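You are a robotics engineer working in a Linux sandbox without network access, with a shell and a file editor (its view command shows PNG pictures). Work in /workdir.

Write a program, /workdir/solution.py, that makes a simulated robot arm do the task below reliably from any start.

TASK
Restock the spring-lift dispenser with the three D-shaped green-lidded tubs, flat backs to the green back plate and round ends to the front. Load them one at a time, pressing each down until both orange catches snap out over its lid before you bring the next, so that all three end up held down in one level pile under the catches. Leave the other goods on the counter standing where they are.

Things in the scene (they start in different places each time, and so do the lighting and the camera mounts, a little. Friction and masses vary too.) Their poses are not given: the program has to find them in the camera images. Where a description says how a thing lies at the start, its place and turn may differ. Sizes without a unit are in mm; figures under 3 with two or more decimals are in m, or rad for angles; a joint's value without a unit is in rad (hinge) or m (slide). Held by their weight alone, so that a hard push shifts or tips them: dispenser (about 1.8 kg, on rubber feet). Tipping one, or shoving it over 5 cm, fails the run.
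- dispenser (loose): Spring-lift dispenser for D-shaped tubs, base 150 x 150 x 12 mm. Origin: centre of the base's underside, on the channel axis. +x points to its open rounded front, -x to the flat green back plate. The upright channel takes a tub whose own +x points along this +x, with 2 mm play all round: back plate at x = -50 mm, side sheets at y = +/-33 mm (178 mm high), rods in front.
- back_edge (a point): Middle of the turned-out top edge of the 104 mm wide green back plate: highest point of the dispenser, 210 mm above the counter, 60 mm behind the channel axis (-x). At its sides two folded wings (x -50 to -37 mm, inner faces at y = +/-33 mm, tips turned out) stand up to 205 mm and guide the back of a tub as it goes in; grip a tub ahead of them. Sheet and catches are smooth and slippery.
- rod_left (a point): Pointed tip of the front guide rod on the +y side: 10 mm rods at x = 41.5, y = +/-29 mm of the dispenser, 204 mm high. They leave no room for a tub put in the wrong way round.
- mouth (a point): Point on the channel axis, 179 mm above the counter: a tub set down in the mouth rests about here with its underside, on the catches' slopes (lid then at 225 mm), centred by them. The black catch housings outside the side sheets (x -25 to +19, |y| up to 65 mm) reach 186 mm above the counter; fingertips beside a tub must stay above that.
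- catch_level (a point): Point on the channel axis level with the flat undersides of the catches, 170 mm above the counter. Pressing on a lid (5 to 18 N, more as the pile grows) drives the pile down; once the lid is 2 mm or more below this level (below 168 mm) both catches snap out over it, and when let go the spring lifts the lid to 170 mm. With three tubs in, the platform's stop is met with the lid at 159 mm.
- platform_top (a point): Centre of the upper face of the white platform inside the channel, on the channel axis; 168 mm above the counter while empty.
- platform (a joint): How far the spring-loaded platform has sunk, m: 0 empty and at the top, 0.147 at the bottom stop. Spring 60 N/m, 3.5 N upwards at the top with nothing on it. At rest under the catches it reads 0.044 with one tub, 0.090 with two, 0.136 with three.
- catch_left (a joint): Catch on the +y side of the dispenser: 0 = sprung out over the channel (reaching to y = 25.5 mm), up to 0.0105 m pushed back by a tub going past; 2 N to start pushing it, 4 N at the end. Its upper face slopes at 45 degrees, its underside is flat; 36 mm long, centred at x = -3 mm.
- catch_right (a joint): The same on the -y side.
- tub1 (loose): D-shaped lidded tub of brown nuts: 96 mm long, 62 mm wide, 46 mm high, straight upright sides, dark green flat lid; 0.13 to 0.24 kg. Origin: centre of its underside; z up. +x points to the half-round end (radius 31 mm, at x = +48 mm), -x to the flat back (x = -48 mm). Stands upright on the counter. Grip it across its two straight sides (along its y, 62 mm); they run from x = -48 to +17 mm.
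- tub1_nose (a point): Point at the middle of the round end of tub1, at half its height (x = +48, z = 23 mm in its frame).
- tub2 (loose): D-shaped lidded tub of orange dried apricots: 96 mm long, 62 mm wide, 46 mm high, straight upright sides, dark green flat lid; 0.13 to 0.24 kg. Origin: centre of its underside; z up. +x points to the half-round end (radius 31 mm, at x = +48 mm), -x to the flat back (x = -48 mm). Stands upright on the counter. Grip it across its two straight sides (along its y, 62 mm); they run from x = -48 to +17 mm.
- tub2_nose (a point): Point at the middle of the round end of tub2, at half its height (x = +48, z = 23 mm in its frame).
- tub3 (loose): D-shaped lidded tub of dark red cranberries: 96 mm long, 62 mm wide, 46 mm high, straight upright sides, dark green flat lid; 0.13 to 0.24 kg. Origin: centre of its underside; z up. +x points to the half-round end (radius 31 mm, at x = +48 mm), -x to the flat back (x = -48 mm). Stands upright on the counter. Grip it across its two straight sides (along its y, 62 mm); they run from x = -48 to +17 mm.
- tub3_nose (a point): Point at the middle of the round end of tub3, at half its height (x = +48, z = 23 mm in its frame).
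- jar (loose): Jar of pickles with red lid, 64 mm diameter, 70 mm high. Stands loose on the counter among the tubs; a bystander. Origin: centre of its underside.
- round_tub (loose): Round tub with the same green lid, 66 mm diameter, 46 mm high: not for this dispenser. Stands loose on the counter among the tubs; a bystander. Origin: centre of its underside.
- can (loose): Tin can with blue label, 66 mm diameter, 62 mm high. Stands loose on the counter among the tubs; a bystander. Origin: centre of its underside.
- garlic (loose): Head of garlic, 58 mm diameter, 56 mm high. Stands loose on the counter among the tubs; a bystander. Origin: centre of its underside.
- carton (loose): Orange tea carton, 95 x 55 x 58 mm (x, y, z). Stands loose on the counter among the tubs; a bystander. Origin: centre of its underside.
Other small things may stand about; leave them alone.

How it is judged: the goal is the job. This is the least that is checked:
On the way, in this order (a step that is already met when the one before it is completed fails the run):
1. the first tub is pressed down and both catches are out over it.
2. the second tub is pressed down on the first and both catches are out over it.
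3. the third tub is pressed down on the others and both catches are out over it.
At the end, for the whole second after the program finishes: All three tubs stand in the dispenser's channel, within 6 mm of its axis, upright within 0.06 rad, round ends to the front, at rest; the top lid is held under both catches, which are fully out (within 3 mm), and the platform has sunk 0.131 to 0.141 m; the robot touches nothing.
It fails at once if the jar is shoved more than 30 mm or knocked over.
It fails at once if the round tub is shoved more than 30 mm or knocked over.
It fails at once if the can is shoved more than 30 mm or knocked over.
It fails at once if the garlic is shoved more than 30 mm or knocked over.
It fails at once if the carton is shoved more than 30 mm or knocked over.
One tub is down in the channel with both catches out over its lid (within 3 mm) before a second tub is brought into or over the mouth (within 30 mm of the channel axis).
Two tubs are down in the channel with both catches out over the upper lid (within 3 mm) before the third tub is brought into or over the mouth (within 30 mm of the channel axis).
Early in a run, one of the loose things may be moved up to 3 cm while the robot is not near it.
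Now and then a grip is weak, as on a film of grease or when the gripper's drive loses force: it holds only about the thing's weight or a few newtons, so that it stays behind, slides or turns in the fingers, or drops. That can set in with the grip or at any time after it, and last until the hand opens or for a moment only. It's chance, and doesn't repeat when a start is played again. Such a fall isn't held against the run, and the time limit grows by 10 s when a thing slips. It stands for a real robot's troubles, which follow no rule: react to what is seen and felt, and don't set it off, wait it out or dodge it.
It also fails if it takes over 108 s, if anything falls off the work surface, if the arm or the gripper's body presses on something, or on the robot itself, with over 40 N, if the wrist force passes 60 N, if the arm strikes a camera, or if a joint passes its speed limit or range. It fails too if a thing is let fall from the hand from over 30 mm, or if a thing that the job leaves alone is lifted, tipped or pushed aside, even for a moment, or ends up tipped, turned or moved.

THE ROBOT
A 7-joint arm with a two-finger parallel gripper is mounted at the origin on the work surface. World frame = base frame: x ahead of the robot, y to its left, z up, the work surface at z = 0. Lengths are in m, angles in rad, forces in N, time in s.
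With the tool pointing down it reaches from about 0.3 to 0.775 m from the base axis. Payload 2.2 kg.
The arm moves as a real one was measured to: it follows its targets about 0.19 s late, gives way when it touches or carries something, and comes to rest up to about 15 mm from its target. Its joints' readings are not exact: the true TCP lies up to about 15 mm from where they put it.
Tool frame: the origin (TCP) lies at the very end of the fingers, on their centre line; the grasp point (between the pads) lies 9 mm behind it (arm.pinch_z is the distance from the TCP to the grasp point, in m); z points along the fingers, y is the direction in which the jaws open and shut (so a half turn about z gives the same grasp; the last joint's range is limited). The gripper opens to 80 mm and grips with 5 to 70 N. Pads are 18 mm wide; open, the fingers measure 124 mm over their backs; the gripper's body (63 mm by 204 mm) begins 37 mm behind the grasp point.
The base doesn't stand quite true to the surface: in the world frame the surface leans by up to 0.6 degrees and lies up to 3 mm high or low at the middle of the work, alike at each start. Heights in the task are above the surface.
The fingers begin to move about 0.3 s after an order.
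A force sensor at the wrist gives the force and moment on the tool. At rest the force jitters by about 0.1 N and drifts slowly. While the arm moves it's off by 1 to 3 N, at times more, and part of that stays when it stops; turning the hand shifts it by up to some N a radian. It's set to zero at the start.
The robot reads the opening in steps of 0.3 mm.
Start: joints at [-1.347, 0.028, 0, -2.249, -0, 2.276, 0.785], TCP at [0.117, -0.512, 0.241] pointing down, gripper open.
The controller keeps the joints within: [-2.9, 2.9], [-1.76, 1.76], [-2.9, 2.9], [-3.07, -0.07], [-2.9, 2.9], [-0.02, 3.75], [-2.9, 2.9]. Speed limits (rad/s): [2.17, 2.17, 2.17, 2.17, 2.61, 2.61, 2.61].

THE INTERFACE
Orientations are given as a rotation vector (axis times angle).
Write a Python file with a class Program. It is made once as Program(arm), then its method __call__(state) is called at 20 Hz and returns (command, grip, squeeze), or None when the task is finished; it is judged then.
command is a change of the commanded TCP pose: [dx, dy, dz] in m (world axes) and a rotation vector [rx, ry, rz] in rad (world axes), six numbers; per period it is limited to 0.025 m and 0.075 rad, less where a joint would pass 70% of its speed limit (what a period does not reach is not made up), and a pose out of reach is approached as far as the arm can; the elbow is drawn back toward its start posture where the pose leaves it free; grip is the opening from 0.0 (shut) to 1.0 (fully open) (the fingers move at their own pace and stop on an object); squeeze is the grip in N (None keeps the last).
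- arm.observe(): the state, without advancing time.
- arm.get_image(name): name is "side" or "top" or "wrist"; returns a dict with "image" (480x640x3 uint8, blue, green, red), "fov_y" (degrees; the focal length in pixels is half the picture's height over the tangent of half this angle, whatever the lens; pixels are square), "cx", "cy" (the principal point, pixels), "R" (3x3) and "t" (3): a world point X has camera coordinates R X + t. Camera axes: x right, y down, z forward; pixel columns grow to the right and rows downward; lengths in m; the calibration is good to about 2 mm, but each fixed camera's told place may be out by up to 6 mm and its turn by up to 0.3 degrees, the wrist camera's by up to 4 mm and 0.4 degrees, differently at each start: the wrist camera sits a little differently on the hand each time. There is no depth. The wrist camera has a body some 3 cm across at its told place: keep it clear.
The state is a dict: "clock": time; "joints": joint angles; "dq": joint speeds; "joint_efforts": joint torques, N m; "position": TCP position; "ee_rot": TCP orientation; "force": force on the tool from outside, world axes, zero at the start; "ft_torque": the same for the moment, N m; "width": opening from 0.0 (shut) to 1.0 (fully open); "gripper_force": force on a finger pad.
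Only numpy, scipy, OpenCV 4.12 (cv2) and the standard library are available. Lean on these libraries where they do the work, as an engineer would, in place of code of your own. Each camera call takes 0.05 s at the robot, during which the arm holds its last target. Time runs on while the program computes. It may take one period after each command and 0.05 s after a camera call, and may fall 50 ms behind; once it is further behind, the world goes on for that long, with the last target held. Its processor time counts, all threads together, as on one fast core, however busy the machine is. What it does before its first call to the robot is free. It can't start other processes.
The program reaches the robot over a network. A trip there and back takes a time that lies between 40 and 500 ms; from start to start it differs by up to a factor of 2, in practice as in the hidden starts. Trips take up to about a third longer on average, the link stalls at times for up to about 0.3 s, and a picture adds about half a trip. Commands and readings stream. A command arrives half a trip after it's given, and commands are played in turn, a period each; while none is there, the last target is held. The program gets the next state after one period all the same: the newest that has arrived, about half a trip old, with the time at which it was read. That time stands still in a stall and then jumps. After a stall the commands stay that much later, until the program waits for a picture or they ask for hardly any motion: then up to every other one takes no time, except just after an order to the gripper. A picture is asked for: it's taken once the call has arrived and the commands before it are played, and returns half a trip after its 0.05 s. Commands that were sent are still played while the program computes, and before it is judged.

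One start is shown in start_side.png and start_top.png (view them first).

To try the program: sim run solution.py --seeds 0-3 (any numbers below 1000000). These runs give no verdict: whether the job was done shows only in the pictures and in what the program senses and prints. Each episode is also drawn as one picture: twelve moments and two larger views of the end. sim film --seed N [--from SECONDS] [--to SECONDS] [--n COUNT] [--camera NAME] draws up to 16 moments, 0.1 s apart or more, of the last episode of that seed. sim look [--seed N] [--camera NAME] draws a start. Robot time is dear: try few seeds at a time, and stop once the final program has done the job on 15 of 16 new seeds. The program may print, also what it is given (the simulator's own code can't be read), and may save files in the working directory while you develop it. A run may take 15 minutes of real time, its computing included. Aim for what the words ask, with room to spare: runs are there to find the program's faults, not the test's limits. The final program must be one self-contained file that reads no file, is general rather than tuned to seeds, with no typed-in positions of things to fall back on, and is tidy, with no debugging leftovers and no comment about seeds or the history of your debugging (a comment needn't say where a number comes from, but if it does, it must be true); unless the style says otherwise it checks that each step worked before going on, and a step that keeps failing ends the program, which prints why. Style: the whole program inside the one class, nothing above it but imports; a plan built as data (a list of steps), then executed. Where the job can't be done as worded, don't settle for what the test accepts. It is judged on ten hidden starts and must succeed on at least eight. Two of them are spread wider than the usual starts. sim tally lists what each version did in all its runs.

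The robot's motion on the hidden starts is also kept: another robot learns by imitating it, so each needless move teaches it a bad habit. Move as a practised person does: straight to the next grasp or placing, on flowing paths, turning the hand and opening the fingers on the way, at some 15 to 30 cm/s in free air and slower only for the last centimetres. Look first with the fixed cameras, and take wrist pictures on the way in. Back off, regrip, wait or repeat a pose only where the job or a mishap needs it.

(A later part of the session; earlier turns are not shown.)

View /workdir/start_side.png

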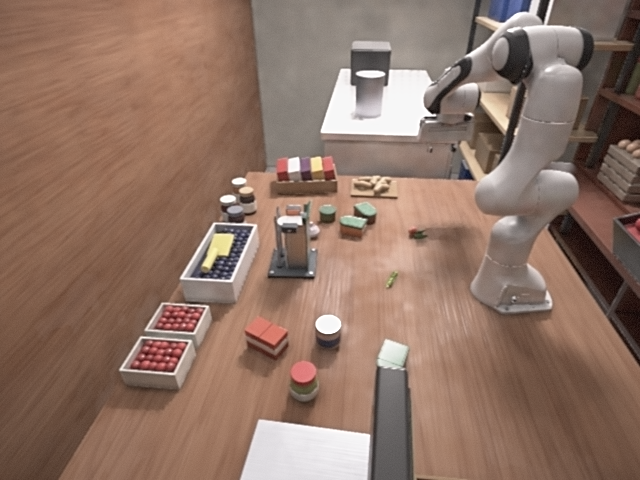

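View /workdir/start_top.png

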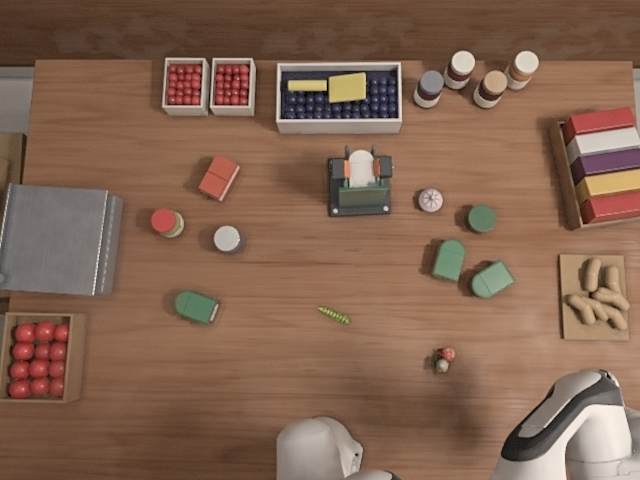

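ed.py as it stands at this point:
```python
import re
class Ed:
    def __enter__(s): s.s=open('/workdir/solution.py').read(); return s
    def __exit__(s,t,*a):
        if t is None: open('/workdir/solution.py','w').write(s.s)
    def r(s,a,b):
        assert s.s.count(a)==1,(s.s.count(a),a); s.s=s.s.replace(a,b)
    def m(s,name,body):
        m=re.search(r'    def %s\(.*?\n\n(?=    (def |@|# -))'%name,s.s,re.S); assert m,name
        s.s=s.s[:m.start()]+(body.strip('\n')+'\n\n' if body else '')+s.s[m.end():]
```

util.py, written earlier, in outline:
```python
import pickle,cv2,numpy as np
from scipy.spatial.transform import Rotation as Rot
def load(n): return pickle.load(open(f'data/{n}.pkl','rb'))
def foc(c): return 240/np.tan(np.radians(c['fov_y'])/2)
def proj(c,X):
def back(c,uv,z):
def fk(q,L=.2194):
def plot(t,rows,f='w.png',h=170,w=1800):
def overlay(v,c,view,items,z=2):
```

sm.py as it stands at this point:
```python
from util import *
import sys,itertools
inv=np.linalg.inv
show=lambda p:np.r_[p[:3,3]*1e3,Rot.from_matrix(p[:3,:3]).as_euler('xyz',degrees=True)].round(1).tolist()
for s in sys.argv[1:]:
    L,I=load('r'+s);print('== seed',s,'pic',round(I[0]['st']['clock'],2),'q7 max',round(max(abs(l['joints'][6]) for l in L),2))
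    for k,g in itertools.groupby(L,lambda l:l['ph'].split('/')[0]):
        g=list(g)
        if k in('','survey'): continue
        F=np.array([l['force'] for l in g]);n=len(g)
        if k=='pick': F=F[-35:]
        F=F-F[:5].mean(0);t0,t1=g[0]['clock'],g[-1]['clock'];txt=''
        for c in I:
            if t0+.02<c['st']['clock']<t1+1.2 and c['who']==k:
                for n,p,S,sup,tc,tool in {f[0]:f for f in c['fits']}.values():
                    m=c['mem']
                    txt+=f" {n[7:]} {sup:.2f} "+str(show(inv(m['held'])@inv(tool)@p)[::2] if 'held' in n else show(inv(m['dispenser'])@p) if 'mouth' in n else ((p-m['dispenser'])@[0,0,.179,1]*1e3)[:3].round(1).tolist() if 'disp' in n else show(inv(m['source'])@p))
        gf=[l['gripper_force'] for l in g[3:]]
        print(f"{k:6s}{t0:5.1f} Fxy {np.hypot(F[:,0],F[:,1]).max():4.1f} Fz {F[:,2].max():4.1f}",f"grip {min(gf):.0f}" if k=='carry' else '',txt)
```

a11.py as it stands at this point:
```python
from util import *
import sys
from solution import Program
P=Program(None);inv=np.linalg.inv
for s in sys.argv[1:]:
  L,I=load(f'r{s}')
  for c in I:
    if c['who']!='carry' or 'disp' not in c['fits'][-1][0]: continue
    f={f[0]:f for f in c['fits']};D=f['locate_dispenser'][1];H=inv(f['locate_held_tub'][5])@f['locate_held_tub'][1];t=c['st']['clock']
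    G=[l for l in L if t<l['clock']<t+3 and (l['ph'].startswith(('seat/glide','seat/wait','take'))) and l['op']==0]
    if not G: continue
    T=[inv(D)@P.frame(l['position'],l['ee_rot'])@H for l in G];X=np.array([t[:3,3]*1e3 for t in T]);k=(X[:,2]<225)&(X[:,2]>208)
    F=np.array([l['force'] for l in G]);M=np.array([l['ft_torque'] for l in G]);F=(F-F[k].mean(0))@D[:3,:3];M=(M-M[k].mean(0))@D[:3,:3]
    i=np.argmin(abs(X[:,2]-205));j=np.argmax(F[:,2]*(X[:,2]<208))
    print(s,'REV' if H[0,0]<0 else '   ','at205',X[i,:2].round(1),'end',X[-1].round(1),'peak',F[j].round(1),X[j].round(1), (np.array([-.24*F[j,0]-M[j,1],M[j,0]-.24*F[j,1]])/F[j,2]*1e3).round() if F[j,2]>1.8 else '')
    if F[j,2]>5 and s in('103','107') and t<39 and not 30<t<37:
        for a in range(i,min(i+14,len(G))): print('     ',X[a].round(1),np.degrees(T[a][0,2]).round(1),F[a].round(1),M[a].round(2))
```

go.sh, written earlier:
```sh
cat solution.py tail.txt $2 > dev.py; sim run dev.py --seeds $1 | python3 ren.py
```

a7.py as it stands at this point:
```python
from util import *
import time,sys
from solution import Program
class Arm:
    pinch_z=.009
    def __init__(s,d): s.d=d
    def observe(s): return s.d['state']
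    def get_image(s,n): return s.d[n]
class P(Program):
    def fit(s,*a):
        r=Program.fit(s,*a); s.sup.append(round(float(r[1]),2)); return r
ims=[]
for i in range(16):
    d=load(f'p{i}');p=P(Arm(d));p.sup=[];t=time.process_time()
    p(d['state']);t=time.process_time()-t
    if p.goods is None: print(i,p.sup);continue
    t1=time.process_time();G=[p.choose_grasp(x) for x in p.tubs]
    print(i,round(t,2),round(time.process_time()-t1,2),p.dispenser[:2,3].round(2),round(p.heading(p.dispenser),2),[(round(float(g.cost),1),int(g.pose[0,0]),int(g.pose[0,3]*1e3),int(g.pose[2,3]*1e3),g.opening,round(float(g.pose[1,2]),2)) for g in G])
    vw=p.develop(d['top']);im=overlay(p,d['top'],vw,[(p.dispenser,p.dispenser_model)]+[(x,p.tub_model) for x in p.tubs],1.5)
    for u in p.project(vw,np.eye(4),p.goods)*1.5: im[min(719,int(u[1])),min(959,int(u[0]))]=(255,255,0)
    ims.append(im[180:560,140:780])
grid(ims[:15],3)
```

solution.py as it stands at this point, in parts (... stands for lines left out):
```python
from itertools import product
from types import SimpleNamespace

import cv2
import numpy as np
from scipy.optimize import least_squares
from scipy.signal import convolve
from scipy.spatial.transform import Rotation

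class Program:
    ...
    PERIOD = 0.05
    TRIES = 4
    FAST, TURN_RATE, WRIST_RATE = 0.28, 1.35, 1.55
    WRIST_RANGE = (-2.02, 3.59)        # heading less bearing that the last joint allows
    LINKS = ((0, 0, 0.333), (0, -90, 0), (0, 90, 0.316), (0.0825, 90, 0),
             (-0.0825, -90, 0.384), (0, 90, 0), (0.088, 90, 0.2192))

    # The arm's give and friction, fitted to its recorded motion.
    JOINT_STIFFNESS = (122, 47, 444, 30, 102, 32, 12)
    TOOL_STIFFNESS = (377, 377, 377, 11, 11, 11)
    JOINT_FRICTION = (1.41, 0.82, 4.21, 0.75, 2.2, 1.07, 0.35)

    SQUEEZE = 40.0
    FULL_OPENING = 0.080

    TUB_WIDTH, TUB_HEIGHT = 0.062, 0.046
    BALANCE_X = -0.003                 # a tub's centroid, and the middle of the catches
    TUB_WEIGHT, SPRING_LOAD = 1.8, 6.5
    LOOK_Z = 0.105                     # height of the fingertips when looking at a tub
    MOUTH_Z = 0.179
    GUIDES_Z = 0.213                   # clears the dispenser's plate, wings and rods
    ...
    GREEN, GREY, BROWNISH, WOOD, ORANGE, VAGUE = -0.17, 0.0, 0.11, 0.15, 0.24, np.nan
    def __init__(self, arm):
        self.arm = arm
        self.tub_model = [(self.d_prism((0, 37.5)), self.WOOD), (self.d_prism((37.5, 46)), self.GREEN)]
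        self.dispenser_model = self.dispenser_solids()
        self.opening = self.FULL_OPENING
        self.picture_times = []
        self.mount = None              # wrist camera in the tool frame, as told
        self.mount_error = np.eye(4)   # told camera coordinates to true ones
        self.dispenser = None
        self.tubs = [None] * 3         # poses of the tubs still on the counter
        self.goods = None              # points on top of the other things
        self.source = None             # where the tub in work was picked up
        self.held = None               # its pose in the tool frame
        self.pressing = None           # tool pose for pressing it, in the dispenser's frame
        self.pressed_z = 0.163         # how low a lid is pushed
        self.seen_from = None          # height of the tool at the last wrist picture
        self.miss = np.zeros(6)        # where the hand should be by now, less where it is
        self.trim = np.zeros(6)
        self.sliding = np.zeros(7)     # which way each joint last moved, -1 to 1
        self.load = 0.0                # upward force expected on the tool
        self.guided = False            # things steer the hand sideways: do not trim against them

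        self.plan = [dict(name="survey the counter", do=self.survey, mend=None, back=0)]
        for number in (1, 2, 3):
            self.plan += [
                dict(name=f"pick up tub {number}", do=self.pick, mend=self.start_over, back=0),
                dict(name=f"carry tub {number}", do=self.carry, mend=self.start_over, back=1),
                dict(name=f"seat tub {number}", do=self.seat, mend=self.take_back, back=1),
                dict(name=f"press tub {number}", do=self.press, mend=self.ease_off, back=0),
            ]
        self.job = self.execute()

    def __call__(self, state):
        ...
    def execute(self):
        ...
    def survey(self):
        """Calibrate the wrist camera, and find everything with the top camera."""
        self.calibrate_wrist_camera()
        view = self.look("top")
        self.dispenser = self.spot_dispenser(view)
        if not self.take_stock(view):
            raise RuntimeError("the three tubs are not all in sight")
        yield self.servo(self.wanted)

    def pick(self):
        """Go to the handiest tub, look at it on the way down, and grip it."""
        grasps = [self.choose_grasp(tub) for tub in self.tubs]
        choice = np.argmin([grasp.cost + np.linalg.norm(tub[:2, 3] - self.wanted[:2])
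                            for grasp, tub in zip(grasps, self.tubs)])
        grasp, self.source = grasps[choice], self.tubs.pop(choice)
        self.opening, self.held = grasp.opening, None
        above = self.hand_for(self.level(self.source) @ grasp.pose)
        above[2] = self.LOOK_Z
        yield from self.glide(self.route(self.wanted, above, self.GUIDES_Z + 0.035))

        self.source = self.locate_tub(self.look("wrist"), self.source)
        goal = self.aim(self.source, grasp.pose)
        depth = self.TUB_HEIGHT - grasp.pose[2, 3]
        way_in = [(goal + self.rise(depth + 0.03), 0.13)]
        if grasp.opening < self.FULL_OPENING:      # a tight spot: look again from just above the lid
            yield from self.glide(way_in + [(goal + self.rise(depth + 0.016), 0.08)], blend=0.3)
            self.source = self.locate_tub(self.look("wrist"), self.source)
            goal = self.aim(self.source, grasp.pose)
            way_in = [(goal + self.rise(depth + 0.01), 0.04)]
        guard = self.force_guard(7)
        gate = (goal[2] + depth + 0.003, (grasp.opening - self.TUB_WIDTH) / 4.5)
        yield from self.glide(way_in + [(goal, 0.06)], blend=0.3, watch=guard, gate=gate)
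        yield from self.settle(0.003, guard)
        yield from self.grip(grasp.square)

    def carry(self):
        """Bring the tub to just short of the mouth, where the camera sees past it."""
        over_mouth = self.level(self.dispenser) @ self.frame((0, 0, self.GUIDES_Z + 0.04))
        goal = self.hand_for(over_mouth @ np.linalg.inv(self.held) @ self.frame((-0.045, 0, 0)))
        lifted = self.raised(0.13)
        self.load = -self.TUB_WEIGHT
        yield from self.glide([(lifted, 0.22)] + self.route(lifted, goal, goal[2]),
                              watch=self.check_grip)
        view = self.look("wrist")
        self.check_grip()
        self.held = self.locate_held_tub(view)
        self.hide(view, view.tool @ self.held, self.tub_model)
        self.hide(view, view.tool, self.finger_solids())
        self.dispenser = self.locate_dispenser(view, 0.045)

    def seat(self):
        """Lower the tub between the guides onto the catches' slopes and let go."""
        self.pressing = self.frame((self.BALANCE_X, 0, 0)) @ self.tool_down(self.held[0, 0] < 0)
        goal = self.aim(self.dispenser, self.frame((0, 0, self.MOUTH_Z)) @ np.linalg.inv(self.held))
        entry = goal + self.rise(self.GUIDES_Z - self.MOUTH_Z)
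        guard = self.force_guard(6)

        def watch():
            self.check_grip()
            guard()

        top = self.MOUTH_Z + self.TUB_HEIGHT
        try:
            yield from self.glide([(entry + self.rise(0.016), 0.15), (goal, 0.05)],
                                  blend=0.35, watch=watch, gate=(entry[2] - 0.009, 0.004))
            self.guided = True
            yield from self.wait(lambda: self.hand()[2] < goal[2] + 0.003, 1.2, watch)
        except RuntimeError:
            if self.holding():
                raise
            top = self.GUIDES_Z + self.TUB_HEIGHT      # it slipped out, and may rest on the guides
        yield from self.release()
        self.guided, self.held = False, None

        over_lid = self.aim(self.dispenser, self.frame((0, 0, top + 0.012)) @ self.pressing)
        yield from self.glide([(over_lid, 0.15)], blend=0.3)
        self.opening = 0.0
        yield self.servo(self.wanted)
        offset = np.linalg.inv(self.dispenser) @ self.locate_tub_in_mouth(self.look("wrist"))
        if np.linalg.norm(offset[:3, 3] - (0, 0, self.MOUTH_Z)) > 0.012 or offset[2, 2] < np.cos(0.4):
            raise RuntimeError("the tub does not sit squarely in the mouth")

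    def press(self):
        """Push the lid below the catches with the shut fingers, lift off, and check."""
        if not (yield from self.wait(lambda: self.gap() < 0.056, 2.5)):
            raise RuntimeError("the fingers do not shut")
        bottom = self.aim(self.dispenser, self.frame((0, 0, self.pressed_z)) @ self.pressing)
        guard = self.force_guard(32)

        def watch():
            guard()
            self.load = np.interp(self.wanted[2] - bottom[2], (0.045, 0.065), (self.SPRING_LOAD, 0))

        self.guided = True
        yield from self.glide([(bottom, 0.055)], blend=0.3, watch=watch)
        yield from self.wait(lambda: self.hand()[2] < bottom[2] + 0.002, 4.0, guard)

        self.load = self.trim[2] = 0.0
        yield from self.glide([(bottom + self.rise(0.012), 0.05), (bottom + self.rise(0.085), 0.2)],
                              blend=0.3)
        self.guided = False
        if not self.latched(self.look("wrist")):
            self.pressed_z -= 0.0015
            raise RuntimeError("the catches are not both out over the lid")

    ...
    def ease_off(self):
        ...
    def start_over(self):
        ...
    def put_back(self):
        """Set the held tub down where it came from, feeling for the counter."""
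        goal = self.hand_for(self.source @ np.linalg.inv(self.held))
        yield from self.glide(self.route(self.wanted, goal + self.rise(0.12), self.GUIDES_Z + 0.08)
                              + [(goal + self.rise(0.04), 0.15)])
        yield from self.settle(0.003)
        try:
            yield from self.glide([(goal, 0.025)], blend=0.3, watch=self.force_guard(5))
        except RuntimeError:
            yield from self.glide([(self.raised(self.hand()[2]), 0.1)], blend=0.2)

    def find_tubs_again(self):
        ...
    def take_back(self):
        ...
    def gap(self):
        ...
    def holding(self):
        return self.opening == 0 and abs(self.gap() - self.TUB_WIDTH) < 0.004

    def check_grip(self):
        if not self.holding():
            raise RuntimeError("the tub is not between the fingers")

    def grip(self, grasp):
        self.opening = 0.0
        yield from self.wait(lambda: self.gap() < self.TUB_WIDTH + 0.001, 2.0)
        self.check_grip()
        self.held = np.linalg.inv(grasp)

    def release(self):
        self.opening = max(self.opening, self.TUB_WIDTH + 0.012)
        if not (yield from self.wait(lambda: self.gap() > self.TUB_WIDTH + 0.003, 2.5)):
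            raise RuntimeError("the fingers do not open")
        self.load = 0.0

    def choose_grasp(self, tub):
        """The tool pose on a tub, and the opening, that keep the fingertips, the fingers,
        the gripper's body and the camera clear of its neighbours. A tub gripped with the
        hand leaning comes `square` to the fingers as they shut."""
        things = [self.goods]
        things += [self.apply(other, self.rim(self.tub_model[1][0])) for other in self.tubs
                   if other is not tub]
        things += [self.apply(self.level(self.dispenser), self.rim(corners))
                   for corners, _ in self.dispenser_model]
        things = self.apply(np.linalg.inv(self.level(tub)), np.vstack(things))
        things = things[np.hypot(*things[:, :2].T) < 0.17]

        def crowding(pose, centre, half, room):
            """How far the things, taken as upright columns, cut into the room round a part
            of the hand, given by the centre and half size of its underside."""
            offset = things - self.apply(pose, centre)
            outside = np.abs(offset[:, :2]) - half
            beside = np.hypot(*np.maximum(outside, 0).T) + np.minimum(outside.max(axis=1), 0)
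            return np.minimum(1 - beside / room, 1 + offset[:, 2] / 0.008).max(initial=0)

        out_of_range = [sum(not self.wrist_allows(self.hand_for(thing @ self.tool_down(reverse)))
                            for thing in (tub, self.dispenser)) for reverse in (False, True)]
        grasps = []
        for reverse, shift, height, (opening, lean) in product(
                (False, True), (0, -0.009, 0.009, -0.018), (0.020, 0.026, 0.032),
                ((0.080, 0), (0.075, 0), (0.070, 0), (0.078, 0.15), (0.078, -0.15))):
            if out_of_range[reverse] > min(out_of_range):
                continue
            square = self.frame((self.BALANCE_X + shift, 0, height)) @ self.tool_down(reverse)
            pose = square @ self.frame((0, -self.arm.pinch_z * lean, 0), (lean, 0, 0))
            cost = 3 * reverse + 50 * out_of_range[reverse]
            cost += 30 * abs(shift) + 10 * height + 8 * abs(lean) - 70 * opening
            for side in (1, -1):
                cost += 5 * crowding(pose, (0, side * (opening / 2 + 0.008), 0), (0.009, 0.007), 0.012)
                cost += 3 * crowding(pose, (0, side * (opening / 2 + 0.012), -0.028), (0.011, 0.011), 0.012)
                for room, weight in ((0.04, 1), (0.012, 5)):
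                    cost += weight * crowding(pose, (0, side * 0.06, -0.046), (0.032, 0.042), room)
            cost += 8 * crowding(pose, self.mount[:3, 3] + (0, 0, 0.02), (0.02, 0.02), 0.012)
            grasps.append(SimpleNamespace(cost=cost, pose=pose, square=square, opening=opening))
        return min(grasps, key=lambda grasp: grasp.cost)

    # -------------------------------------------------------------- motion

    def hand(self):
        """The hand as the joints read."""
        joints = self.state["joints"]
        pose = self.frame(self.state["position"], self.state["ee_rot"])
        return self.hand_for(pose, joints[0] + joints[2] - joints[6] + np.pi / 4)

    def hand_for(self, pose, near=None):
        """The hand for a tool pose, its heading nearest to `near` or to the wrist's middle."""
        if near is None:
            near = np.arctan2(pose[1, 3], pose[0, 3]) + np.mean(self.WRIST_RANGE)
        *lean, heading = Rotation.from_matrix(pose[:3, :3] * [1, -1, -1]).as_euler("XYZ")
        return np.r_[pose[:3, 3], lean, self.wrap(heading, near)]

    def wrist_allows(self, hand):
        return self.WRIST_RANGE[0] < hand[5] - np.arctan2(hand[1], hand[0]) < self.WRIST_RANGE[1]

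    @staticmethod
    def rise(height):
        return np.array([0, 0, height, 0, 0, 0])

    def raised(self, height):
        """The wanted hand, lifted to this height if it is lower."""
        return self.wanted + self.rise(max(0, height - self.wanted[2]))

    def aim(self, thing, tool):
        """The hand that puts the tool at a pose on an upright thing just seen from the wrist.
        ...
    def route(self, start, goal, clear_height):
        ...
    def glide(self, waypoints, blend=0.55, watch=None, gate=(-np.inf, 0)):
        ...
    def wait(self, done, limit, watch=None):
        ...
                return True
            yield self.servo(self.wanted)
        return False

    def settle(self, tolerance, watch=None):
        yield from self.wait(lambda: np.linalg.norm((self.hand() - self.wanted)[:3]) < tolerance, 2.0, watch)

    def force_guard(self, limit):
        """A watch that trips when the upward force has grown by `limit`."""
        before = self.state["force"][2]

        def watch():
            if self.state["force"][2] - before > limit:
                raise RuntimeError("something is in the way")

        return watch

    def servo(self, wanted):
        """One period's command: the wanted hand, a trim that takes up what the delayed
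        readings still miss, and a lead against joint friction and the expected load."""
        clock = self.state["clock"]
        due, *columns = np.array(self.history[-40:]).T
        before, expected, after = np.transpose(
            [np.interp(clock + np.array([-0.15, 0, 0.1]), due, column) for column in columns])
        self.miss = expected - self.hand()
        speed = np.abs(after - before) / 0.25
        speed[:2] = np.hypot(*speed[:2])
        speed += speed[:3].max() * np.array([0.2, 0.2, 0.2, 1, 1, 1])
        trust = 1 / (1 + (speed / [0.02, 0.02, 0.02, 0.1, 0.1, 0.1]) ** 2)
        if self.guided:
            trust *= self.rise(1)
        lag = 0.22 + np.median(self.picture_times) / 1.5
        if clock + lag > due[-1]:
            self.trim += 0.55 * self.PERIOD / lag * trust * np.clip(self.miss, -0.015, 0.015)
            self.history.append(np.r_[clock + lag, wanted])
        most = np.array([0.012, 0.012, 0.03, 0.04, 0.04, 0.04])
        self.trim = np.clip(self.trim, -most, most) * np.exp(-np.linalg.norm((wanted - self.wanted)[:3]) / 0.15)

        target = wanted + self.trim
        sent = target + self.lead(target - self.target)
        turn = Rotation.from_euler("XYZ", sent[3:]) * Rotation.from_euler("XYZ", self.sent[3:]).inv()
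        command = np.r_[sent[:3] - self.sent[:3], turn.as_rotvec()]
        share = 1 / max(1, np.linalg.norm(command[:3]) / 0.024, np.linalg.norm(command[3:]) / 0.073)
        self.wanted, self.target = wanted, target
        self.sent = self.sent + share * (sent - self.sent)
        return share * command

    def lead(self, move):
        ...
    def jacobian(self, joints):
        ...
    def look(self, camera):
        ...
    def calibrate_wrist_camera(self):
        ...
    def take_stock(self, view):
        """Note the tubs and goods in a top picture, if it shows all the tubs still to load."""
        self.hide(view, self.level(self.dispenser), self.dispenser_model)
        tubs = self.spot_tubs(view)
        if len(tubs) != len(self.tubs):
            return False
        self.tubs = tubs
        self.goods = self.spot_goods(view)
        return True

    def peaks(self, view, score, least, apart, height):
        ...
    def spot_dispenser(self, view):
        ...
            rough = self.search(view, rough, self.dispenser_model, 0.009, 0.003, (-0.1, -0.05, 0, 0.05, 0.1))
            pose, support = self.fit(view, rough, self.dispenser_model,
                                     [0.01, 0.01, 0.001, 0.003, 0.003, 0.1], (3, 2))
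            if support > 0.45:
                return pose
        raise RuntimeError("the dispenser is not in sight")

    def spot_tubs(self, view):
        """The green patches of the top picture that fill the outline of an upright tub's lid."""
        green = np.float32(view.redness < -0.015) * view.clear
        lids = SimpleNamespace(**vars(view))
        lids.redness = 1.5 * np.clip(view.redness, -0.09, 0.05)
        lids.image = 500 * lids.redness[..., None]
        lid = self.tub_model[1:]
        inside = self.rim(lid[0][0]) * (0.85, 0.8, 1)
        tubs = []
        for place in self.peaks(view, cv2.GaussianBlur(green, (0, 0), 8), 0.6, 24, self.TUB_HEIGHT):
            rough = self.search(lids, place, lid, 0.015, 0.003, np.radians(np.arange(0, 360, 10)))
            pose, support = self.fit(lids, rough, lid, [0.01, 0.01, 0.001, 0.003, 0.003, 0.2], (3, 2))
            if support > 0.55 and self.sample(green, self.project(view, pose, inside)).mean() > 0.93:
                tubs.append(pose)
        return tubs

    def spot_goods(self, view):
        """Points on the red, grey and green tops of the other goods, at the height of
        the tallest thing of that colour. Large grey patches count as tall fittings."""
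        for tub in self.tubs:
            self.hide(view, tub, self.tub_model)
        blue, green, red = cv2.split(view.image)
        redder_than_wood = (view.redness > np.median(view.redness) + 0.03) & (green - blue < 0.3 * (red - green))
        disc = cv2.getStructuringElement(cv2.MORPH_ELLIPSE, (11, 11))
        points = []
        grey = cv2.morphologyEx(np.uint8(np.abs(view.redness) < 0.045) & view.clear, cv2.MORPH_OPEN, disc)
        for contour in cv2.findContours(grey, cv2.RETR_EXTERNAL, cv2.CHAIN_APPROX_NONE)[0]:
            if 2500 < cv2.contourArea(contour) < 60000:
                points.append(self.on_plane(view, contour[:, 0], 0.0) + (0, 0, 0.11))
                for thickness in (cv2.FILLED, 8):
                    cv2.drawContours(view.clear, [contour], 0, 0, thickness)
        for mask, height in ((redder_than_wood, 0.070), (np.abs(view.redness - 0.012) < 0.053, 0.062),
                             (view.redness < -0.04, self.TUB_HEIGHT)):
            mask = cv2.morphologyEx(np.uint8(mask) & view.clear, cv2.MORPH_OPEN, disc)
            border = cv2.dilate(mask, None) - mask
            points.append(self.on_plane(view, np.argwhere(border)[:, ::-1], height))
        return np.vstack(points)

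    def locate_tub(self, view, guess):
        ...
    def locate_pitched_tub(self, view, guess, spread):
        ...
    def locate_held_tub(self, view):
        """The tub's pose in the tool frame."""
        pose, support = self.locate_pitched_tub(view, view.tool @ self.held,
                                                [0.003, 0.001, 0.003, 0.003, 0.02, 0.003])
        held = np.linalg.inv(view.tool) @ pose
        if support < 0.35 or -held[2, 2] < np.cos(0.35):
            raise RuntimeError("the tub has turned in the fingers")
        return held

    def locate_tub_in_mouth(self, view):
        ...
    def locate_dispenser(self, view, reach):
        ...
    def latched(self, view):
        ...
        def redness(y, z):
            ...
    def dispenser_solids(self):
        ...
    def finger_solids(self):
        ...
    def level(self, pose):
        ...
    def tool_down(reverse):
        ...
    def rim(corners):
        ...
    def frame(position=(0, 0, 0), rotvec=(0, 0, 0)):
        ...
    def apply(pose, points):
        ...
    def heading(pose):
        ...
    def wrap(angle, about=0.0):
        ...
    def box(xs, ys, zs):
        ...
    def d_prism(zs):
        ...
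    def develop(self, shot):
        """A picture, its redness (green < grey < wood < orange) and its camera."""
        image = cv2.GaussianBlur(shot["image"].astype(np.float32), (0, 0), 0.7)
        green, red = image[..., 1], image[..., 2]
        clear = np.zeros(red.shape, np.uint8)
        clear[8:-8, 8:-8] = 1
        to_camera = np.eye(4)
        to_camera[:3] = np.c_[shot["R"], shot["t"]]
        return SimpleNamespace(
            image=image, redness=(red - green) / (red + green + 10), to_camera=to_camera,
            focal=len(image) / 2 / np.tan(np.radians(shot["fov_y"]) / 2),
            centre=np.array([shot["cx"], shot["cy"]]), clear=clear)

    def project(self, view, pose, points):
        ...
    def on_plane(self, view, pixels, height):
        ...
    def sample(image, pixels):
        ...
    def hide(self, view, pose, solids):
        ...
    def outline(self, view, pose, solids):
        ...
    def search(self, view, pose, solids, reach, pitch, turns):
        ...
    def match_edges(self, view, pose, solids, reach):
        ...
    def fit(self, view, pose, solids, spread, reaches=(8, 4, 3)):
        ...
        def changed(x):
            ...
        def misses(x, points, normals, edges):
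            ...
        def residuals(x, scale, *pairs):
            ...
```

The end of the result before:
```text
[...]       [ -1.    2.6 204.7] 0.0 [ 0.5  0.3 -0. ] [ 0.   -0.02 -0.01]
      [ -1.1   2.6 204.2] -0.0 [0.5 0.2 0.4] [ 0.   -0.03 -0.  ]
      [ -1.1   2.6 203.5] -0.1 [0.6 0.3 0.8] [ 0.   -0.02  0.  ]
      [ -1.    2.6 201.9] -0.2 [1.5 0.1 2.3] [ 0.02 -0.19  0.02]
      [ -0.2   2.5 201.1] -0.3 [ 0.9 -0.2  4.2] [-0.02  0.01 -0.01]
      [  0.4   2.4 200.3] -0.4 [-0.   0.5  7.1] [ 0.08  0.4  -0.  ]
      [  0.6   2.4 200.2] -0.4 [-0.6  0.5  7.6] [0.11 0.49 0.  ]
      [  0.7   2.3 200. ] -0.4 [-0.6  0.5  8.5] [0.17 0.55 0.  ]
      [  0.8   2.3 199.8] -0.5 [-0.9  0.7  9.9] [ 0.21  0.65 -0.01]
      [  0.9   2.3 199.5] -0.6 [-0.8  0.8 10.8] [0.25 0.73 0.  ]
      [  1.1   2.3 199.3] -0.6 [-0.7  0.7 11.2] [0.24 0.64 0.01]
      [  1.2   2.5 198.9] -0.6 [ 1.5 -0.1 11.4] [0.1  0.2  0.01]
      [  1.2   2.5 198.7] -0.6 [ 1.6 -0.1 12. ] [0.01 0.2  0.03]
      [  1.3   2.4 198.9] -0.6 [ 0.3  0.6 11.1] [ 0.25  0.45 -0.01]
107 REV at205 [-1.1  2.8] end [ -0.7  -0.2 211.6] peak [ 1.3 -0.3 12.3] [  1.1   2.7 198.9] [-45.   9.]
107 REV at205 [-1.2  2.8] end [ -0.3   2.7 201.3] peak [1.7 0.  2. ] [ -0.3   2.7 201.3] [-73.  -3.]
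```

```bash
cd /workdir; python3 - <<'E'
from ed import Ed
with Ed() as e:
    a=e.s.index('        goal = self.aim(self.dispenser, self.frame((0, 0, self.MOUTH_Z)) @');b=e.s.index('        except RuntimeError:\n            if self.holding():')
    e.s=e.s[:a]+'''        top = self.MOUTH_Z + self.TUB_HEIGHT
        try:
            yield from self.lower_into_mouth()
'''+e.s[b:]
    e.r('''    def press(self):''','''    def lower_into_mouth(self):
        """Enter a little forward, clear of the back plate's bend. If the tub snags, lift it
        off and shift it away from where the wrist's moment says it touched."""
        goal = self.aim(self.dispenser, self.frame((0, 0, self.MOUTH_Z)) @ np.linalg.inv(self.held))
        forward = np.r_[0.0025 * self.dispenser[:2, 0], 0, 0, 0, 0]
        hanging = self.wrench()

        def snagged():
            self.check_grip()
            return self.wrench()[2] - hanging[2] > 5 and self.hand()[2] > goal[2] + 0.007

        for _ in range(3):
            entry = goal + forward + self.rise(self.GUIDES_Z - self.MOUTH_Z)
            way_in = [(entry + self.rise(0.016), 0.15), (entry - self.rise(0.012), 0.05),
                      (goal + self.rise(0.012), 0.05), (goal, 0.05)]
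            way_in = [(hand, speed) for hand, speed in way_in if hand[2] < self.wanted[2] + 0.005]
            for command in self.glide(way_in, blend=0.35, gate=(entry[2] - 0.009, 0.004)):
                yield command
                if snagged():
                    break
            else:
                self.guided = True
                yield from self.wait(lambda: snagged() or self.hand()[2] < goal[2] + 0.003, 1.2)
                if self.hand()[2] < goal[2] + 0.007:
                    return
            self.guided, felt = False, []
            yield from self.glide([(entry, 0.06)], watch=lambda: felt.append(self.wrench() - hanging))
            force, moment = np.split(np.maximum(np.array(felt)[:, 2], 0) @ felt, 2)
            moment += np.cross((0, 0, self.SENSOR_HEIGHT), force)
            goal[:2] += 0.0025 * np.array([moment[1], -moment[0]]) / (np.hypot(*moment[:2]) + 1e-9)
        raise RuntimeError("the tub keeps snagging on the guides")

    def press(self):''')
    e.r('''    def force_guard(''','''    def wrench(self):
        return np.r_[self.state["force"], self.state["ft_torque"]]

    def force_guard(''')
    e.r('''    SQUEEZE = 40.0
''','''    SENSOR_HEIGHT = 0.24               # of the force sensor above a held tub's underside
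    SQUEEZE = 40.0
''')
    e.m('choose_grasp','''
    def choose_grasp(self, tub):
        """The tool pose on a tub, and the opening, that best keep the arm clear of its
        neighbours. The hand leans only if it must, and faces the tub's back only if the
        last joint's range asks for it."""
        things = [self.goods]
        things += [self.apply(other, self.rim(self.tub_model[1][0])) for other in self.tubs
                   if other is not tub]
        outline = np.vstack([self.rim(corners) for corners, _ in self.dispenser_model])
        things += [self.apply(self.level(pose), outline) for pose in (self.spotted, self.dispenser)]
        to_tub = np.linalg.inv(self.level(tub))
        things = self.apply(to_tub, np.vstack(things))
        things = things[np.hypot(*things[:, :2].T) < 0.13 + things[:, 2] / 2]

        overturn = [max(self.overturn(self.hand_for(thing @ self.tool_down(reverse)))
                        for thing in (tub, self.dispenser)) for reverse in (False, True)]
        down = self.tool_down(overturn[1] < overturn[0])

        def rate(shift, height, opening, roll=0, pitch=0):
            pose = (self.frame((self.BALANCE_X + shift, 0, height + self.arm.pinch_z), (roll, pitch, 0))
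                    @ down @ self.frame((0, 0, self.arm.pinch_z)))
            cost = 30 * abs(shift) + 10 * height + 70 * (self.FULL_OPENING - opening)
            cost += 8 * abs(roll) + 4 * abs(pitch) + self.crowding(things, pose, opening, to_tub[:3, 3])
            return SimpleNamespace(cost=cost, pose=pose, opening=opening)

        def best(*choices):
            return min((rate(*choice) for choice in product(*choices)), key=attrgetter("cost"))

        grasp = best((0, -0.009, 0.009, -0.018), (0.020, 0.026, 0.032), (0.080, 0.075, 0.070))
        if grasp.cost > 2:
            leaning = best((0, -0.012, 0.009), (0.022, 0.030), (0.079,), (0, 0.15, -0.15), (0, 0.2, -0.2))
            grasp = min(grasp, leaning, key=attrgetter("cost"))
        return grasp

    def crowding(self, things, tool, opening, base):
        """A cost for how close the hand and wrist come to things, given as the tops of
        upright columns in the frame of the tub. `base` is the robot's place in that frame."""
        def box_gap(centre, half):
            offset = things - self.apply(tool, centre)
            outside = np.abs(offset[:, :2]) - half
            beside = np.hypot(*np.maximum(outside, 0).T) + np.minimum(outside.max(axis=1), 0)
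            return np.where(offset[:, 2] > -0.008, np.maximum(beside, -1.5 * offset[:, 2]), 1).min(initial=1)

        def ball_gap(centre, radius):
            offset = np.minimum(things - centre, (1, 1, 0))
            return np.linalg.norm(offset, axis=1).min(initial=1) - radius

        # The sixth joint's housing stands out towards the base and to the robot's left.
        up_forearm = base / np.linalg.norm(base) + (0, 0, 1.2)
        left = np.cross(tool[:3, 2], up_forearm)
        left /= np.linalg.norm(left)
        joint = self.apply(tool, (0, 0, -0.219)) + 0.088 * np.cross(left, tool[:3, 2])
        wrist = [joint + reach * left for reach in (-0.01, 0.035, 0.08)] + [self.apply(tool, (0, 0, -0.15))]

        gaps = [(8, ball_gap(self.apply(tool, self.mount[:3, 3]), 0.022))]
        bulky = [min(ball_gap(centre, 0.05) for centre in wrist)]
        for side in (1, -1):
            gaps += [(5, box_gap((0, side * (opening / 2 + 0.008), 0), (0.009, 0.007))),
                     (3, box_gap((0, side * (opening / 2 + 0.012), -0.028), (0.011, 0.011)))]
            bulky.append(box_gap((0, side * 0.06, -0.046), (0.032, 0.042)))
        gaps += [(5, gap) for gap in bulky]
        return (sum(weight * max(0, 1 - gap / 0.012) for weight, gap in gaps)
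                + sum(max(0, 1 - gap / 0.04) for gap in bulky))
''')
    e.r('from itertools import product\n','from itertools import product\nfrom operator import attrgetter\n')
    e.m('wrist_allows','''
    def overturn(self, hand):
        """By how much a hand's heading lies outside the wrist's range."""
        turn = hand[5] - np.arctan2(hand[1], hand[0])
        return abs(turn - np.clip(turn, *self.WRIST_RANGE))
''')
    e.r('self.dispenser = self.spot_dispenser(view)','self.dispenser = self.spotted = self.spot_dispenser(view)')
    e.r('''        self.dispenser = None
''','''        self.spotted = None            # the dispenser's pose as the top camera saw it
        self.dispenser = None          # and as last seen
''')
    e.r('self.grip(grasp.square)','self.grip(grasp.pose)')
    e.m('grip','''
    def grip(self, grasp):
        def shut():
            return self.gap() < self.TUB_WIDTH + 0.001 or self.holding() and self.state["gripper_force"] > 10

        self.opening, self.guided = 0.0, True
        yield from self.wait(shut, 2.0)
        self.check_grip()
        self.held, self.guided = np.linalg.inv(grasp), False
''')
    e.r('most = np.array([0.012, 0.012, 0.03, 0.04, 0.04, 0.04])','most = np.array([0.008, 0.008, 0.03 if self.load > 0 else 0.008, 0.03, 0.03, 0.03])')
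    e.r('''        pose, support = self.locate_pitched_tub(view, view.tool @ self.held,
                                                [0.003, 0.001, 0.003, 0.003, 0.02, 0.003])''','''        roll = abs(self.held[1, 2])
        pose, support = self.locate_pitched_tub(
            view, view.tool @ self.held, [0.003, 0.001 + 0.03 * roll, 0.003, 0.003 + roll, 0.02, 0.003])''')
    e.r('np.cos(0.35)','np.cos(0.4)')
    e.r('''        tubs = self.spot_tubs(view)
        if len(tubs) != len(self.tubs):
            return False
        self.tubs = tubs
        self.goods = self.spot_goods(view)
        return True
''','''        tubs = []
        for glare in (0, 0.025, 0.05):
            tubs += self.spot_tubs(view, glare)
            for tub in tubs:
                self.hide(view, tub, self.tub_model)
            if len(tubs) == len(self.tubs):
                self.tubs, self.goods = tubs, self.spot_goods(view)
                return True
        return False
''')
    e.r('''        for tub in self.tubs:
            self.hide(view, tub, self.tub_model)
''','')
    e.r('def spot_tubs(self, view):','def spot_tubs(self, view, glare):')
    e.r('''an upright tub's lid."""''','''an upright tub's lid.
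        `glare` admits paler greens."""''')
    e.r('view.redness < -0.015)','view.redness < glare - 0.015)')
    e.r('np.clip(view.redness, -0.09','np.clip(view.redness - glare, -0.09')
    e.r('clear[8:-8, 8:-8]','clear[8:-20, 8:-8]')
    e.r('''        over_mouth = self.level(self.dispenser) @ self.frame((0, 0, self.GUIDES_Z + 0.04))
        goal = self.hand_for(over_mouth @ np.linalg.inv(self.held) @ self.frame((-0.045, 0, 0)))
''','''        short_of_mouth = self.frame((-0.045 * np.sign(self.held[0, 0]), 0, self.GUIDES_Z + 0.04))
        goal = self.hand_for(self.level(self.dispenser) @ short_of_mouth @ np.linalg.inv(self.held))
''')
    e.r('''        for _ in range(3):
            entry''','''        for headroom in (0.016, -0.002, -0.002):
            entry''')
    e.r('''[(entry + self.rise(0.016), 0.15), (entry -''','''[(entry + self.rise(headroom), 0.15), (entry -''')
    e.r('''            way_in = [(hand, speed) for hand, speed in way_in if hand[2] < self.wanted[2] + 0.005]
''','')
E
python3 - <<'E'
from util import *
for i,s in enumerate(range(100,108)):
    L,I=load(f'r{s}');pickle.dump(dict(wrist=I[0],top=I[1],state=I[0]['st']),open(f'data/p{16+i}.pkl','wb'))
E
sed -i 's/range(16)/range(24)/; s/round(float(g.pose\[1,2\]),2))/g.pose[:2,2].round(1).tolist())/' a7.py; OMP_NUM_THREADS=1 python3 a7.py
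sh go.sh 101,102,107,6 | grep -v 'drawn\|printed'; python3 sm.py 101 107 6| cut -c1-125; python3 a11.py 101 102 107 6;  sim tally | tail -2
```

```text
0 0.37 0.05 [0.57 0.09] -0.28 [(0.2, 1, -3, 19, 0.08, [0.0, 0.0]), (0.2, 1, -3, 19, 0.08, [0.0, 0.0]), (0.3, 1, -3, 25, 0.08, [0.0, 0.0])]
1 0.36 0.05 [0.54 0.06] 0.26 [(0.2, 1, -3, 19, 0.08, [0.0, 0.0]), (0.3, 1, -3, 19, 0.08, [0.0, 0.0]), (1.3, 1, -12, 32, 0.08, [0.0, 0.0])]
2 0.35 0.05 [ 0.5  -0.13] -0.23 [(0.9, 1, -3, 19, 0.08, [0.0, 0.0]), (1.3, 1, -3, 32, 0.08, [0.0, 0.0]), (0.2, -1, -3, 19, 0.08, [0.0, 0.0])]
3 0.34 0.06 [ 0.61 -0.08] 0.04 [(0.2, 1, -3, 19, 0.08, [0.0, 0.0]), (1.0, 1, -3, 32, 0.08, [0.0, 0.0]), (0.2, 1, -3, 19, 0.08, [0.0, 0.0])]
4 0.36 0.04 [0.58 0.09] -0.24 [(0.2, 1, -3, 19, 0.08, [0.0, 0.0]), (0.3, 1, -3, 25, 0.08, [0.0, 0.0]), (0.2, 1, -3, 19, 0.08, [0.0, 0.0])]
5 0.33 0.05 [ 0.63 -0.01] -0.11 [(1.0, 1, -3, 32, 0.08, [0.0, 0.0]), (0.5, 1, 5, 25, 0.08, [0.0, 0.0]), (0.2, 1, -3, 19, 0.08, [0.0, 0.0])]
6 0.64 0.05 [ 0.5  -0.02] -0.07 [(0.2, 1, -3, 19, 0.08, [0.0, 0.0]), (8.1, 1, -15, 22, 0.079, [0.0, 0.1]), (0.2, 1, -3, 19, 0.08, [0.0, 0.0])]
7 0.32 0.06 [ 0.6  -0.01] -0.16 [(0.2, 1, -3, 19, 0.08, [0.0, 0.0]), (0.2, 1, -3, 19, 0.08, [0.0, 0.0]), (0.4, 1, -3, 32, 0.08, [0.0, 0.0])]
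8 0.33 0.08 [0.57 0.06] 0.16 [(6.0, 1, 5, 25, 0.07, [0.0, 0.0]), (0.2, 1, -3, 19, 0.08, [0.0, 0.0]), (0.2, 1, -3, 19, 0.08, [0.0, 0.0])]
9 0.36 0.05 [0.64 0.01] 0.15 [(0.4, 1, -3, 19, 0.08, [0.0, 0.0]), (0.6, 1, -3, 32, 0.08, [0.0, 0.0]), (0.2, 1, -3, 19, 0.08, [0.0, 0.0])]
10 0.33 0.04 [0.57 0.02] -0.2 [(0.2, 1, -3, 19, 0.08, [0.0, 0.0]), (0.5, 1, -12, 25, 0.08, [0.0, 0.0]), (0.3, 1, -3, 25, 0.08, [0.0, 0.0])]
11 0.35 0.04 [ 0.61 -0.07] -0.27 [(0.2, 1, -3, 19, 0.08, [0.0, 0.0]), (0.2, 1, -3, 19, 0.08, [0.0, 0.0]), (0.3, -1, -3, 25, 0.08, [0.0, 0.0])]
12 0.33 0.03 [0.59 0.1 ] -0.18 [(0.2, 1, -3, 19, 0.08, [0.0, 0.0]), (1.0, 1, -3, 32, 0.08, [0.0, 0.0]), (0.2, 1, -3, 19, 0.08, [0.0, 0.0])]
13 0.36 0.06 [ 0.64 -0.05] -0.13 [(0.2, 1, -3, 19, 0.08, [0.0, 0.0]), (0.3, 1, -3, 25, 0.08, [0.0, 0.0]), (3.3, 1, -20, 25, 0.07, [0.0, 0.0])]
14 0.34 0.04 [ 0.55 -0.  ] 0.19 [(0.2, 1, -3, 19, 0.08, [0.0, 0.0]), (1.0, 1, -3, 32, 0.08, [0.0, 0.0]), (0.2, 1, -3, 19, 0.08, [0.0, 0.0])]
15 0.33 0.05 [0.52 0.  ] -0.27 [(0.2, 1, -3, 19, 0.08, [0.0, 0.0]), (0.3, 1, -3, 25, 0.08, [0.0, 0.0]), (0.8, 1, -3, 19, 0.08, [0.0, 0.0])]
16 0.33 0.04 [ 0.64 -0.07] -0.24 [(0.2, 1, -3, 19, 0.08, [0.0, 0.0]), (0.3, 1, -3, 25, 0.08, [0.0, 0.0]), (0.3, 1, -3, 25, 0.08, [0.0, 0.0])]
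17 0.34 0.1 [ 0.65 -0.06] 0.06 [(0.2, -1, -3, 19, 0.08, [0.0, 0.0]), (2.7, 1, -3, 30, 0.079, [0.0, 0.1]), (0.2, 1, -3, 19, 0.08, [0.0, 0.0])]
18 0.4 0.04 [ 0.49 -0.03] -0.09 [(0.3, 1, -3, 25, 0.08, [0.0, 0.0]), (0.3, 1, -3, 25, 0.08, [0.0, 0.0]), (1.0, 1, -3, 32, 0.08, [0.0, 0.0])]
19 0.33 0.06 [0.48 0.09] 0.2 [(0.2, 1, -3, 19, 0.08, [0.0, 0.0]), (0.2, 1, -3, 19, 0.08, [0.0, 0.0]), (0.2, -1, -3, 19, 0.08, [0.0, 0.0])]
20 0.35 0.05 [0.57 0.08] -0.23 [(0.2, 1, -3, 19, 0.08, [0.0, 0.0]), (0.3, 1, -3, 25, 0.08, [0.0, 0.0]), (0.8, 1, -3, 25, 0.08, [0.0, 0.0])]
21 0.36 0.04 [ 0.64 -0.08] -0.0 [(0.2, 1, -3, 19, 0.08, [0.0, 0.0]), (1.6, 1, -12, 32, 0.08, [0.0, 0.0]), (0.3, 1, -3, 25, 0.08, [0.0, 0.0])]
22 0.38 0.12 [0.62 0.07] -0.02 [(3.3, 0, -13, 22, 0.079, [0.2, -0.1]), (0.2, 1, -3, 19, 0.08, [0.0, 0.0]), (0.4, 1, -3, 19, 0.08, [0.0, 0.0])]
23 0.42 0.13 [ 0.51 -0.12] 0.1 [(1.2, 1, -3, 32, 0.08, [0.0, 0.0]), (2.5, -1, -3, 30, 0.079, [0.0, -0.1]), (0.2, -1, -3, 19, 0.08, [0.0, 0.0])]
seed 101: ran (50.88 s, 1.44 s of it while the program computed)
  peaks (forces smoothed over 0.04 s; joint_speed as a share of its limit): {'wrist_N': 23.69, 'joint_speed': 0.47}
    All three tubs are held under the catches.
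seed 102: ran (50.41 s, 1.24 s of it while the program computed)
  peaks (forces smoothed over 0.04 s; joint_speed as a share of its limit): {'wrist_N': 14.98, 'joint_speed': 0.61}
    All three tubs are held under the catches.
seed 107: ran (58.06 s, 1.92 s of it while the program computed)
  peaks (forces smoothed over 0.04 s; joint_speed as a share of its limit): {'wrist_N': 17.95, 'joint_speed': 0.63}
    Could not carry tub 3: the tub is not between the fingers. Trying again.
    All three tubs are held under the catches.
seed 6: ran (51.44 s, 1.84 s of it while the program computed)
  peaks (forces smoothed over 0.04 s; joint_speed as a share of its limit): {'wrist_N': 15.04, 'joint_speed': 0.39}
    All three tubs are held under the catches.
4 run
== seed 101 pic 0.24 q7 max 2.51
pick    0.9 Fxy  0.7 Fz  0.7   tub 0.87 [-11.3, -3.4, 4.0, -0.2, -0.3, -3.1]
carry   6.2 Fxy  3.2 Fz  0.8 grip 40  held_tub 0.62 [8.1, 2.5, -5.0] dispenser 0.66 [-21.1, -28.1, 10.7]
seat    9.3 Fxy  1.5 Fz  2.8   tub_in_mouth 0.69 [-0.1, 1.7, 176.0, 0.6, -1.3, 0.1]
press  13.0 Fxy  3.6 Fz 16.6   dispenser 0.81 [-0.8, 0.1, -1.1]
pick   16.6 Fxy  1.5 Fz  0.6   tub 0.87 [9.2, 8.3, 6.9, 0.0, -0.2, -3.1]
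carry  21.5 Fxy  2.3 Fz  0.6 grip 40  held_tub 0.67 [0.3, -0.0, -0.9] dispenser 0.83 [0.5, -1.9, -1.2]
seat   25.0 Fxy  1.1 Fz  1.7   tub_in_mouth 0.76 [-2.4, 2.8, 178.3, 0.8, 0.8, 0.8]
press  28.8 Fxy  3.9 Fz 21.1   dispenser 0.75 [-0.4, 2.4, 0.4]
pick   32.6 Fxy  0.8 Fz  0.7   tub 0.96 [3.4, -13.2, 6.0, -0.7, -0.4, 2.5] tub 0.97 [0.2, 0.6, -0.2, -0.7, -0.3, 0.1]
carry  39.9 Fxy  1.7 Fz  0.4 grip 39  held_tub 0.83 [2.0, 0.4, -0.4] dispenser 0.84 [-1.3, -3.8, -0.8]
seat   42.3 Fxy  1.1 Fz  2.2   tub_in_mouth 0.82 [1.7, 3.6, 178.0, -0.1, 1.8, -1.6]
press  45.8 Fxy  6.0 Fz 22.5   dispenser 0.81 [1.2, 3.5, 1.6]
== seed 107 pic 0.23 q7 max 2.7
pick    0.9 Fxy  1.5 Fz  1.4   tub 0.95 [5.0, 5.5, 4.6, 0.5, 1.2, 3.8]
carry   6.2 Fxy  2.8 Fz  0.5 grip 40  held_tub 0.95 [-3.9, 2.7, -1.4] dispenser 0.86 [3.8, -6.8, 8.4]
seat    9.8 Fxy  1.5 Fz  2.6   tub_in_mouth 0.84 [-1.3, 2.4, 175.7, -0.2, 1.0, -0.1]
press  13.4 Fxy  5.8 Fz 13.8   dispenser 0.74 [-0.2, 2.2, -0.8]
pick   16.8 Fxy  1.5 Fz  1.0   tub 0.79 [17.9, -11.2, 1.9, 0.7, -0.1, -3.7]
carry  23.4 Fxy  1.7 Fz  0.7 grip 40  held_tub 0.71 [-2.8, 1.2, -0.7] dispenser 0.85 [-0.1, 0.0, -0.1]
seat   26.4 Fxy  0.9 Fz  1.8   tub_in_mouth 0.49 [-1.3, 3.0, 177.5, 3.3, 0.3, 0.6]
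press  29.9 Fxy  3.2 Fz 16.4   dispenser 0.84 [0.4, 1.2, 0.3]
pick   33.4 Fxy  0.9 Fz  1.1   tub 0.94 [4.0, 5.4, 4.0, 0.2, 0.6, 5.0] tub 0.89 [-1.4, -0.5, 0.6, 0.4, 1.0, 0.3]
carry  38.5 Fxy  1.7 Fz  2.1 grip 5 
start_over 39.3 Fxy  1.5 Fz  3.2  
pick   40.8 Fxy  0.6 Fz  0.4   tub 0.94 [0.5, -2.6, -0.2, 0.1, -0.0, 1.3] tub 0.87 [-0.9, -0.8, 0.1, 0.3, 0.4, -0.0]
carry  45.5 Fxy  2.9 Fz  0.3 grip 39  held_tub 0.78 [-3.8, -0.5, -1.6] dispenser 0.76 [1.2, -3.2, -0.4]
seat   49.6 Fxy  1.3 Fz  1.8   tub_in_mouth 0.89 [0.5, 1.8, 177.7, -1.0, -1.1, -0.6]
press  53.0 Fxy  3.5 Fz 14.1   dispenser 0.80 [-1.4, 1.7, 0.2]
== seed 6 pic 0.17 q7 max 1.57
pick    0.9 Fxy  0.8 Fz  0.4   tub 0.84 [8.4, -8.7, 2.9, -0.6, -0.4, -0.7]
carry   7.7 Fxy  3.6 Fz  1.2 grip 40  held_tub 0.83 [-0.5, 2.3, -0.4] dispenser 0.78 [4.6, -8.6, 7.4]
seat   10.3 Fxy  1.3 Fz  2.7   tub_in_mouth 0.63 [-0.6, -2.4, 176.0, -3.2, 0.8, 3.3]
press  14.0 Fxy  2.0 Fz  8.1   dispenser 0.86 [-0.2, -0.1, 0.0]
pick   17.5 Fxy  0.8 Fz  0.2   tub 0.86 [-8.7, -1.5, 2.4, 0.2, -0.1, 3.9]
carry  23.3 Fxy  2.4 Fz  1.6 grip 40  held_tub 0.75 [3.8, -1.1, 1.5] dispenser 0.84 [-0.1, -0.0, 0.1]
seat   27.0 Fxy  0.9 Fz  1.5   tub_in_mouth 0.33 [-16.8, 0.3, 187.8, 0.8, 22.7, 1.4]
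press  30.2 Fxy  1.9 Fz 11.4   dispenser 0.81 [-0.0, 0.5, -0.3]
pick   33.8 Fxy  0.7 Fz  0.5   tub 0.90 [-8.4, -11.5, 0.8, -0.0, -0.9, -3.5] tub 0.90 [0.6, 2.5, 2.7, 0.1, -1.6, 0.4]
carry  39.6 Fxy  2.4 Fz  0.6 grip 38  held_tub 0.61 [0.1, -0.8, 1.2] dispenser 0.83 [-0.5, -0.7, -0.8]
seat   42.7 Fxy  1.8 Fz  2.6   tub_in_mouth 0.45 [-0.7, 1.4, 177.3, 1.5, 0.0, -1.4]
press  46.5 Fxy  2.5 Fz 11.9   dispenser 0.78 [0.6, 0.9, 0.8]
version 9, dev.py: 4 runs, on seeds 6,101-102,107; peak wrist force 24 N, highest fall 1 mm, largest shift of a thing to be left alone 0 mm
The program as it stands hasn't run.
```

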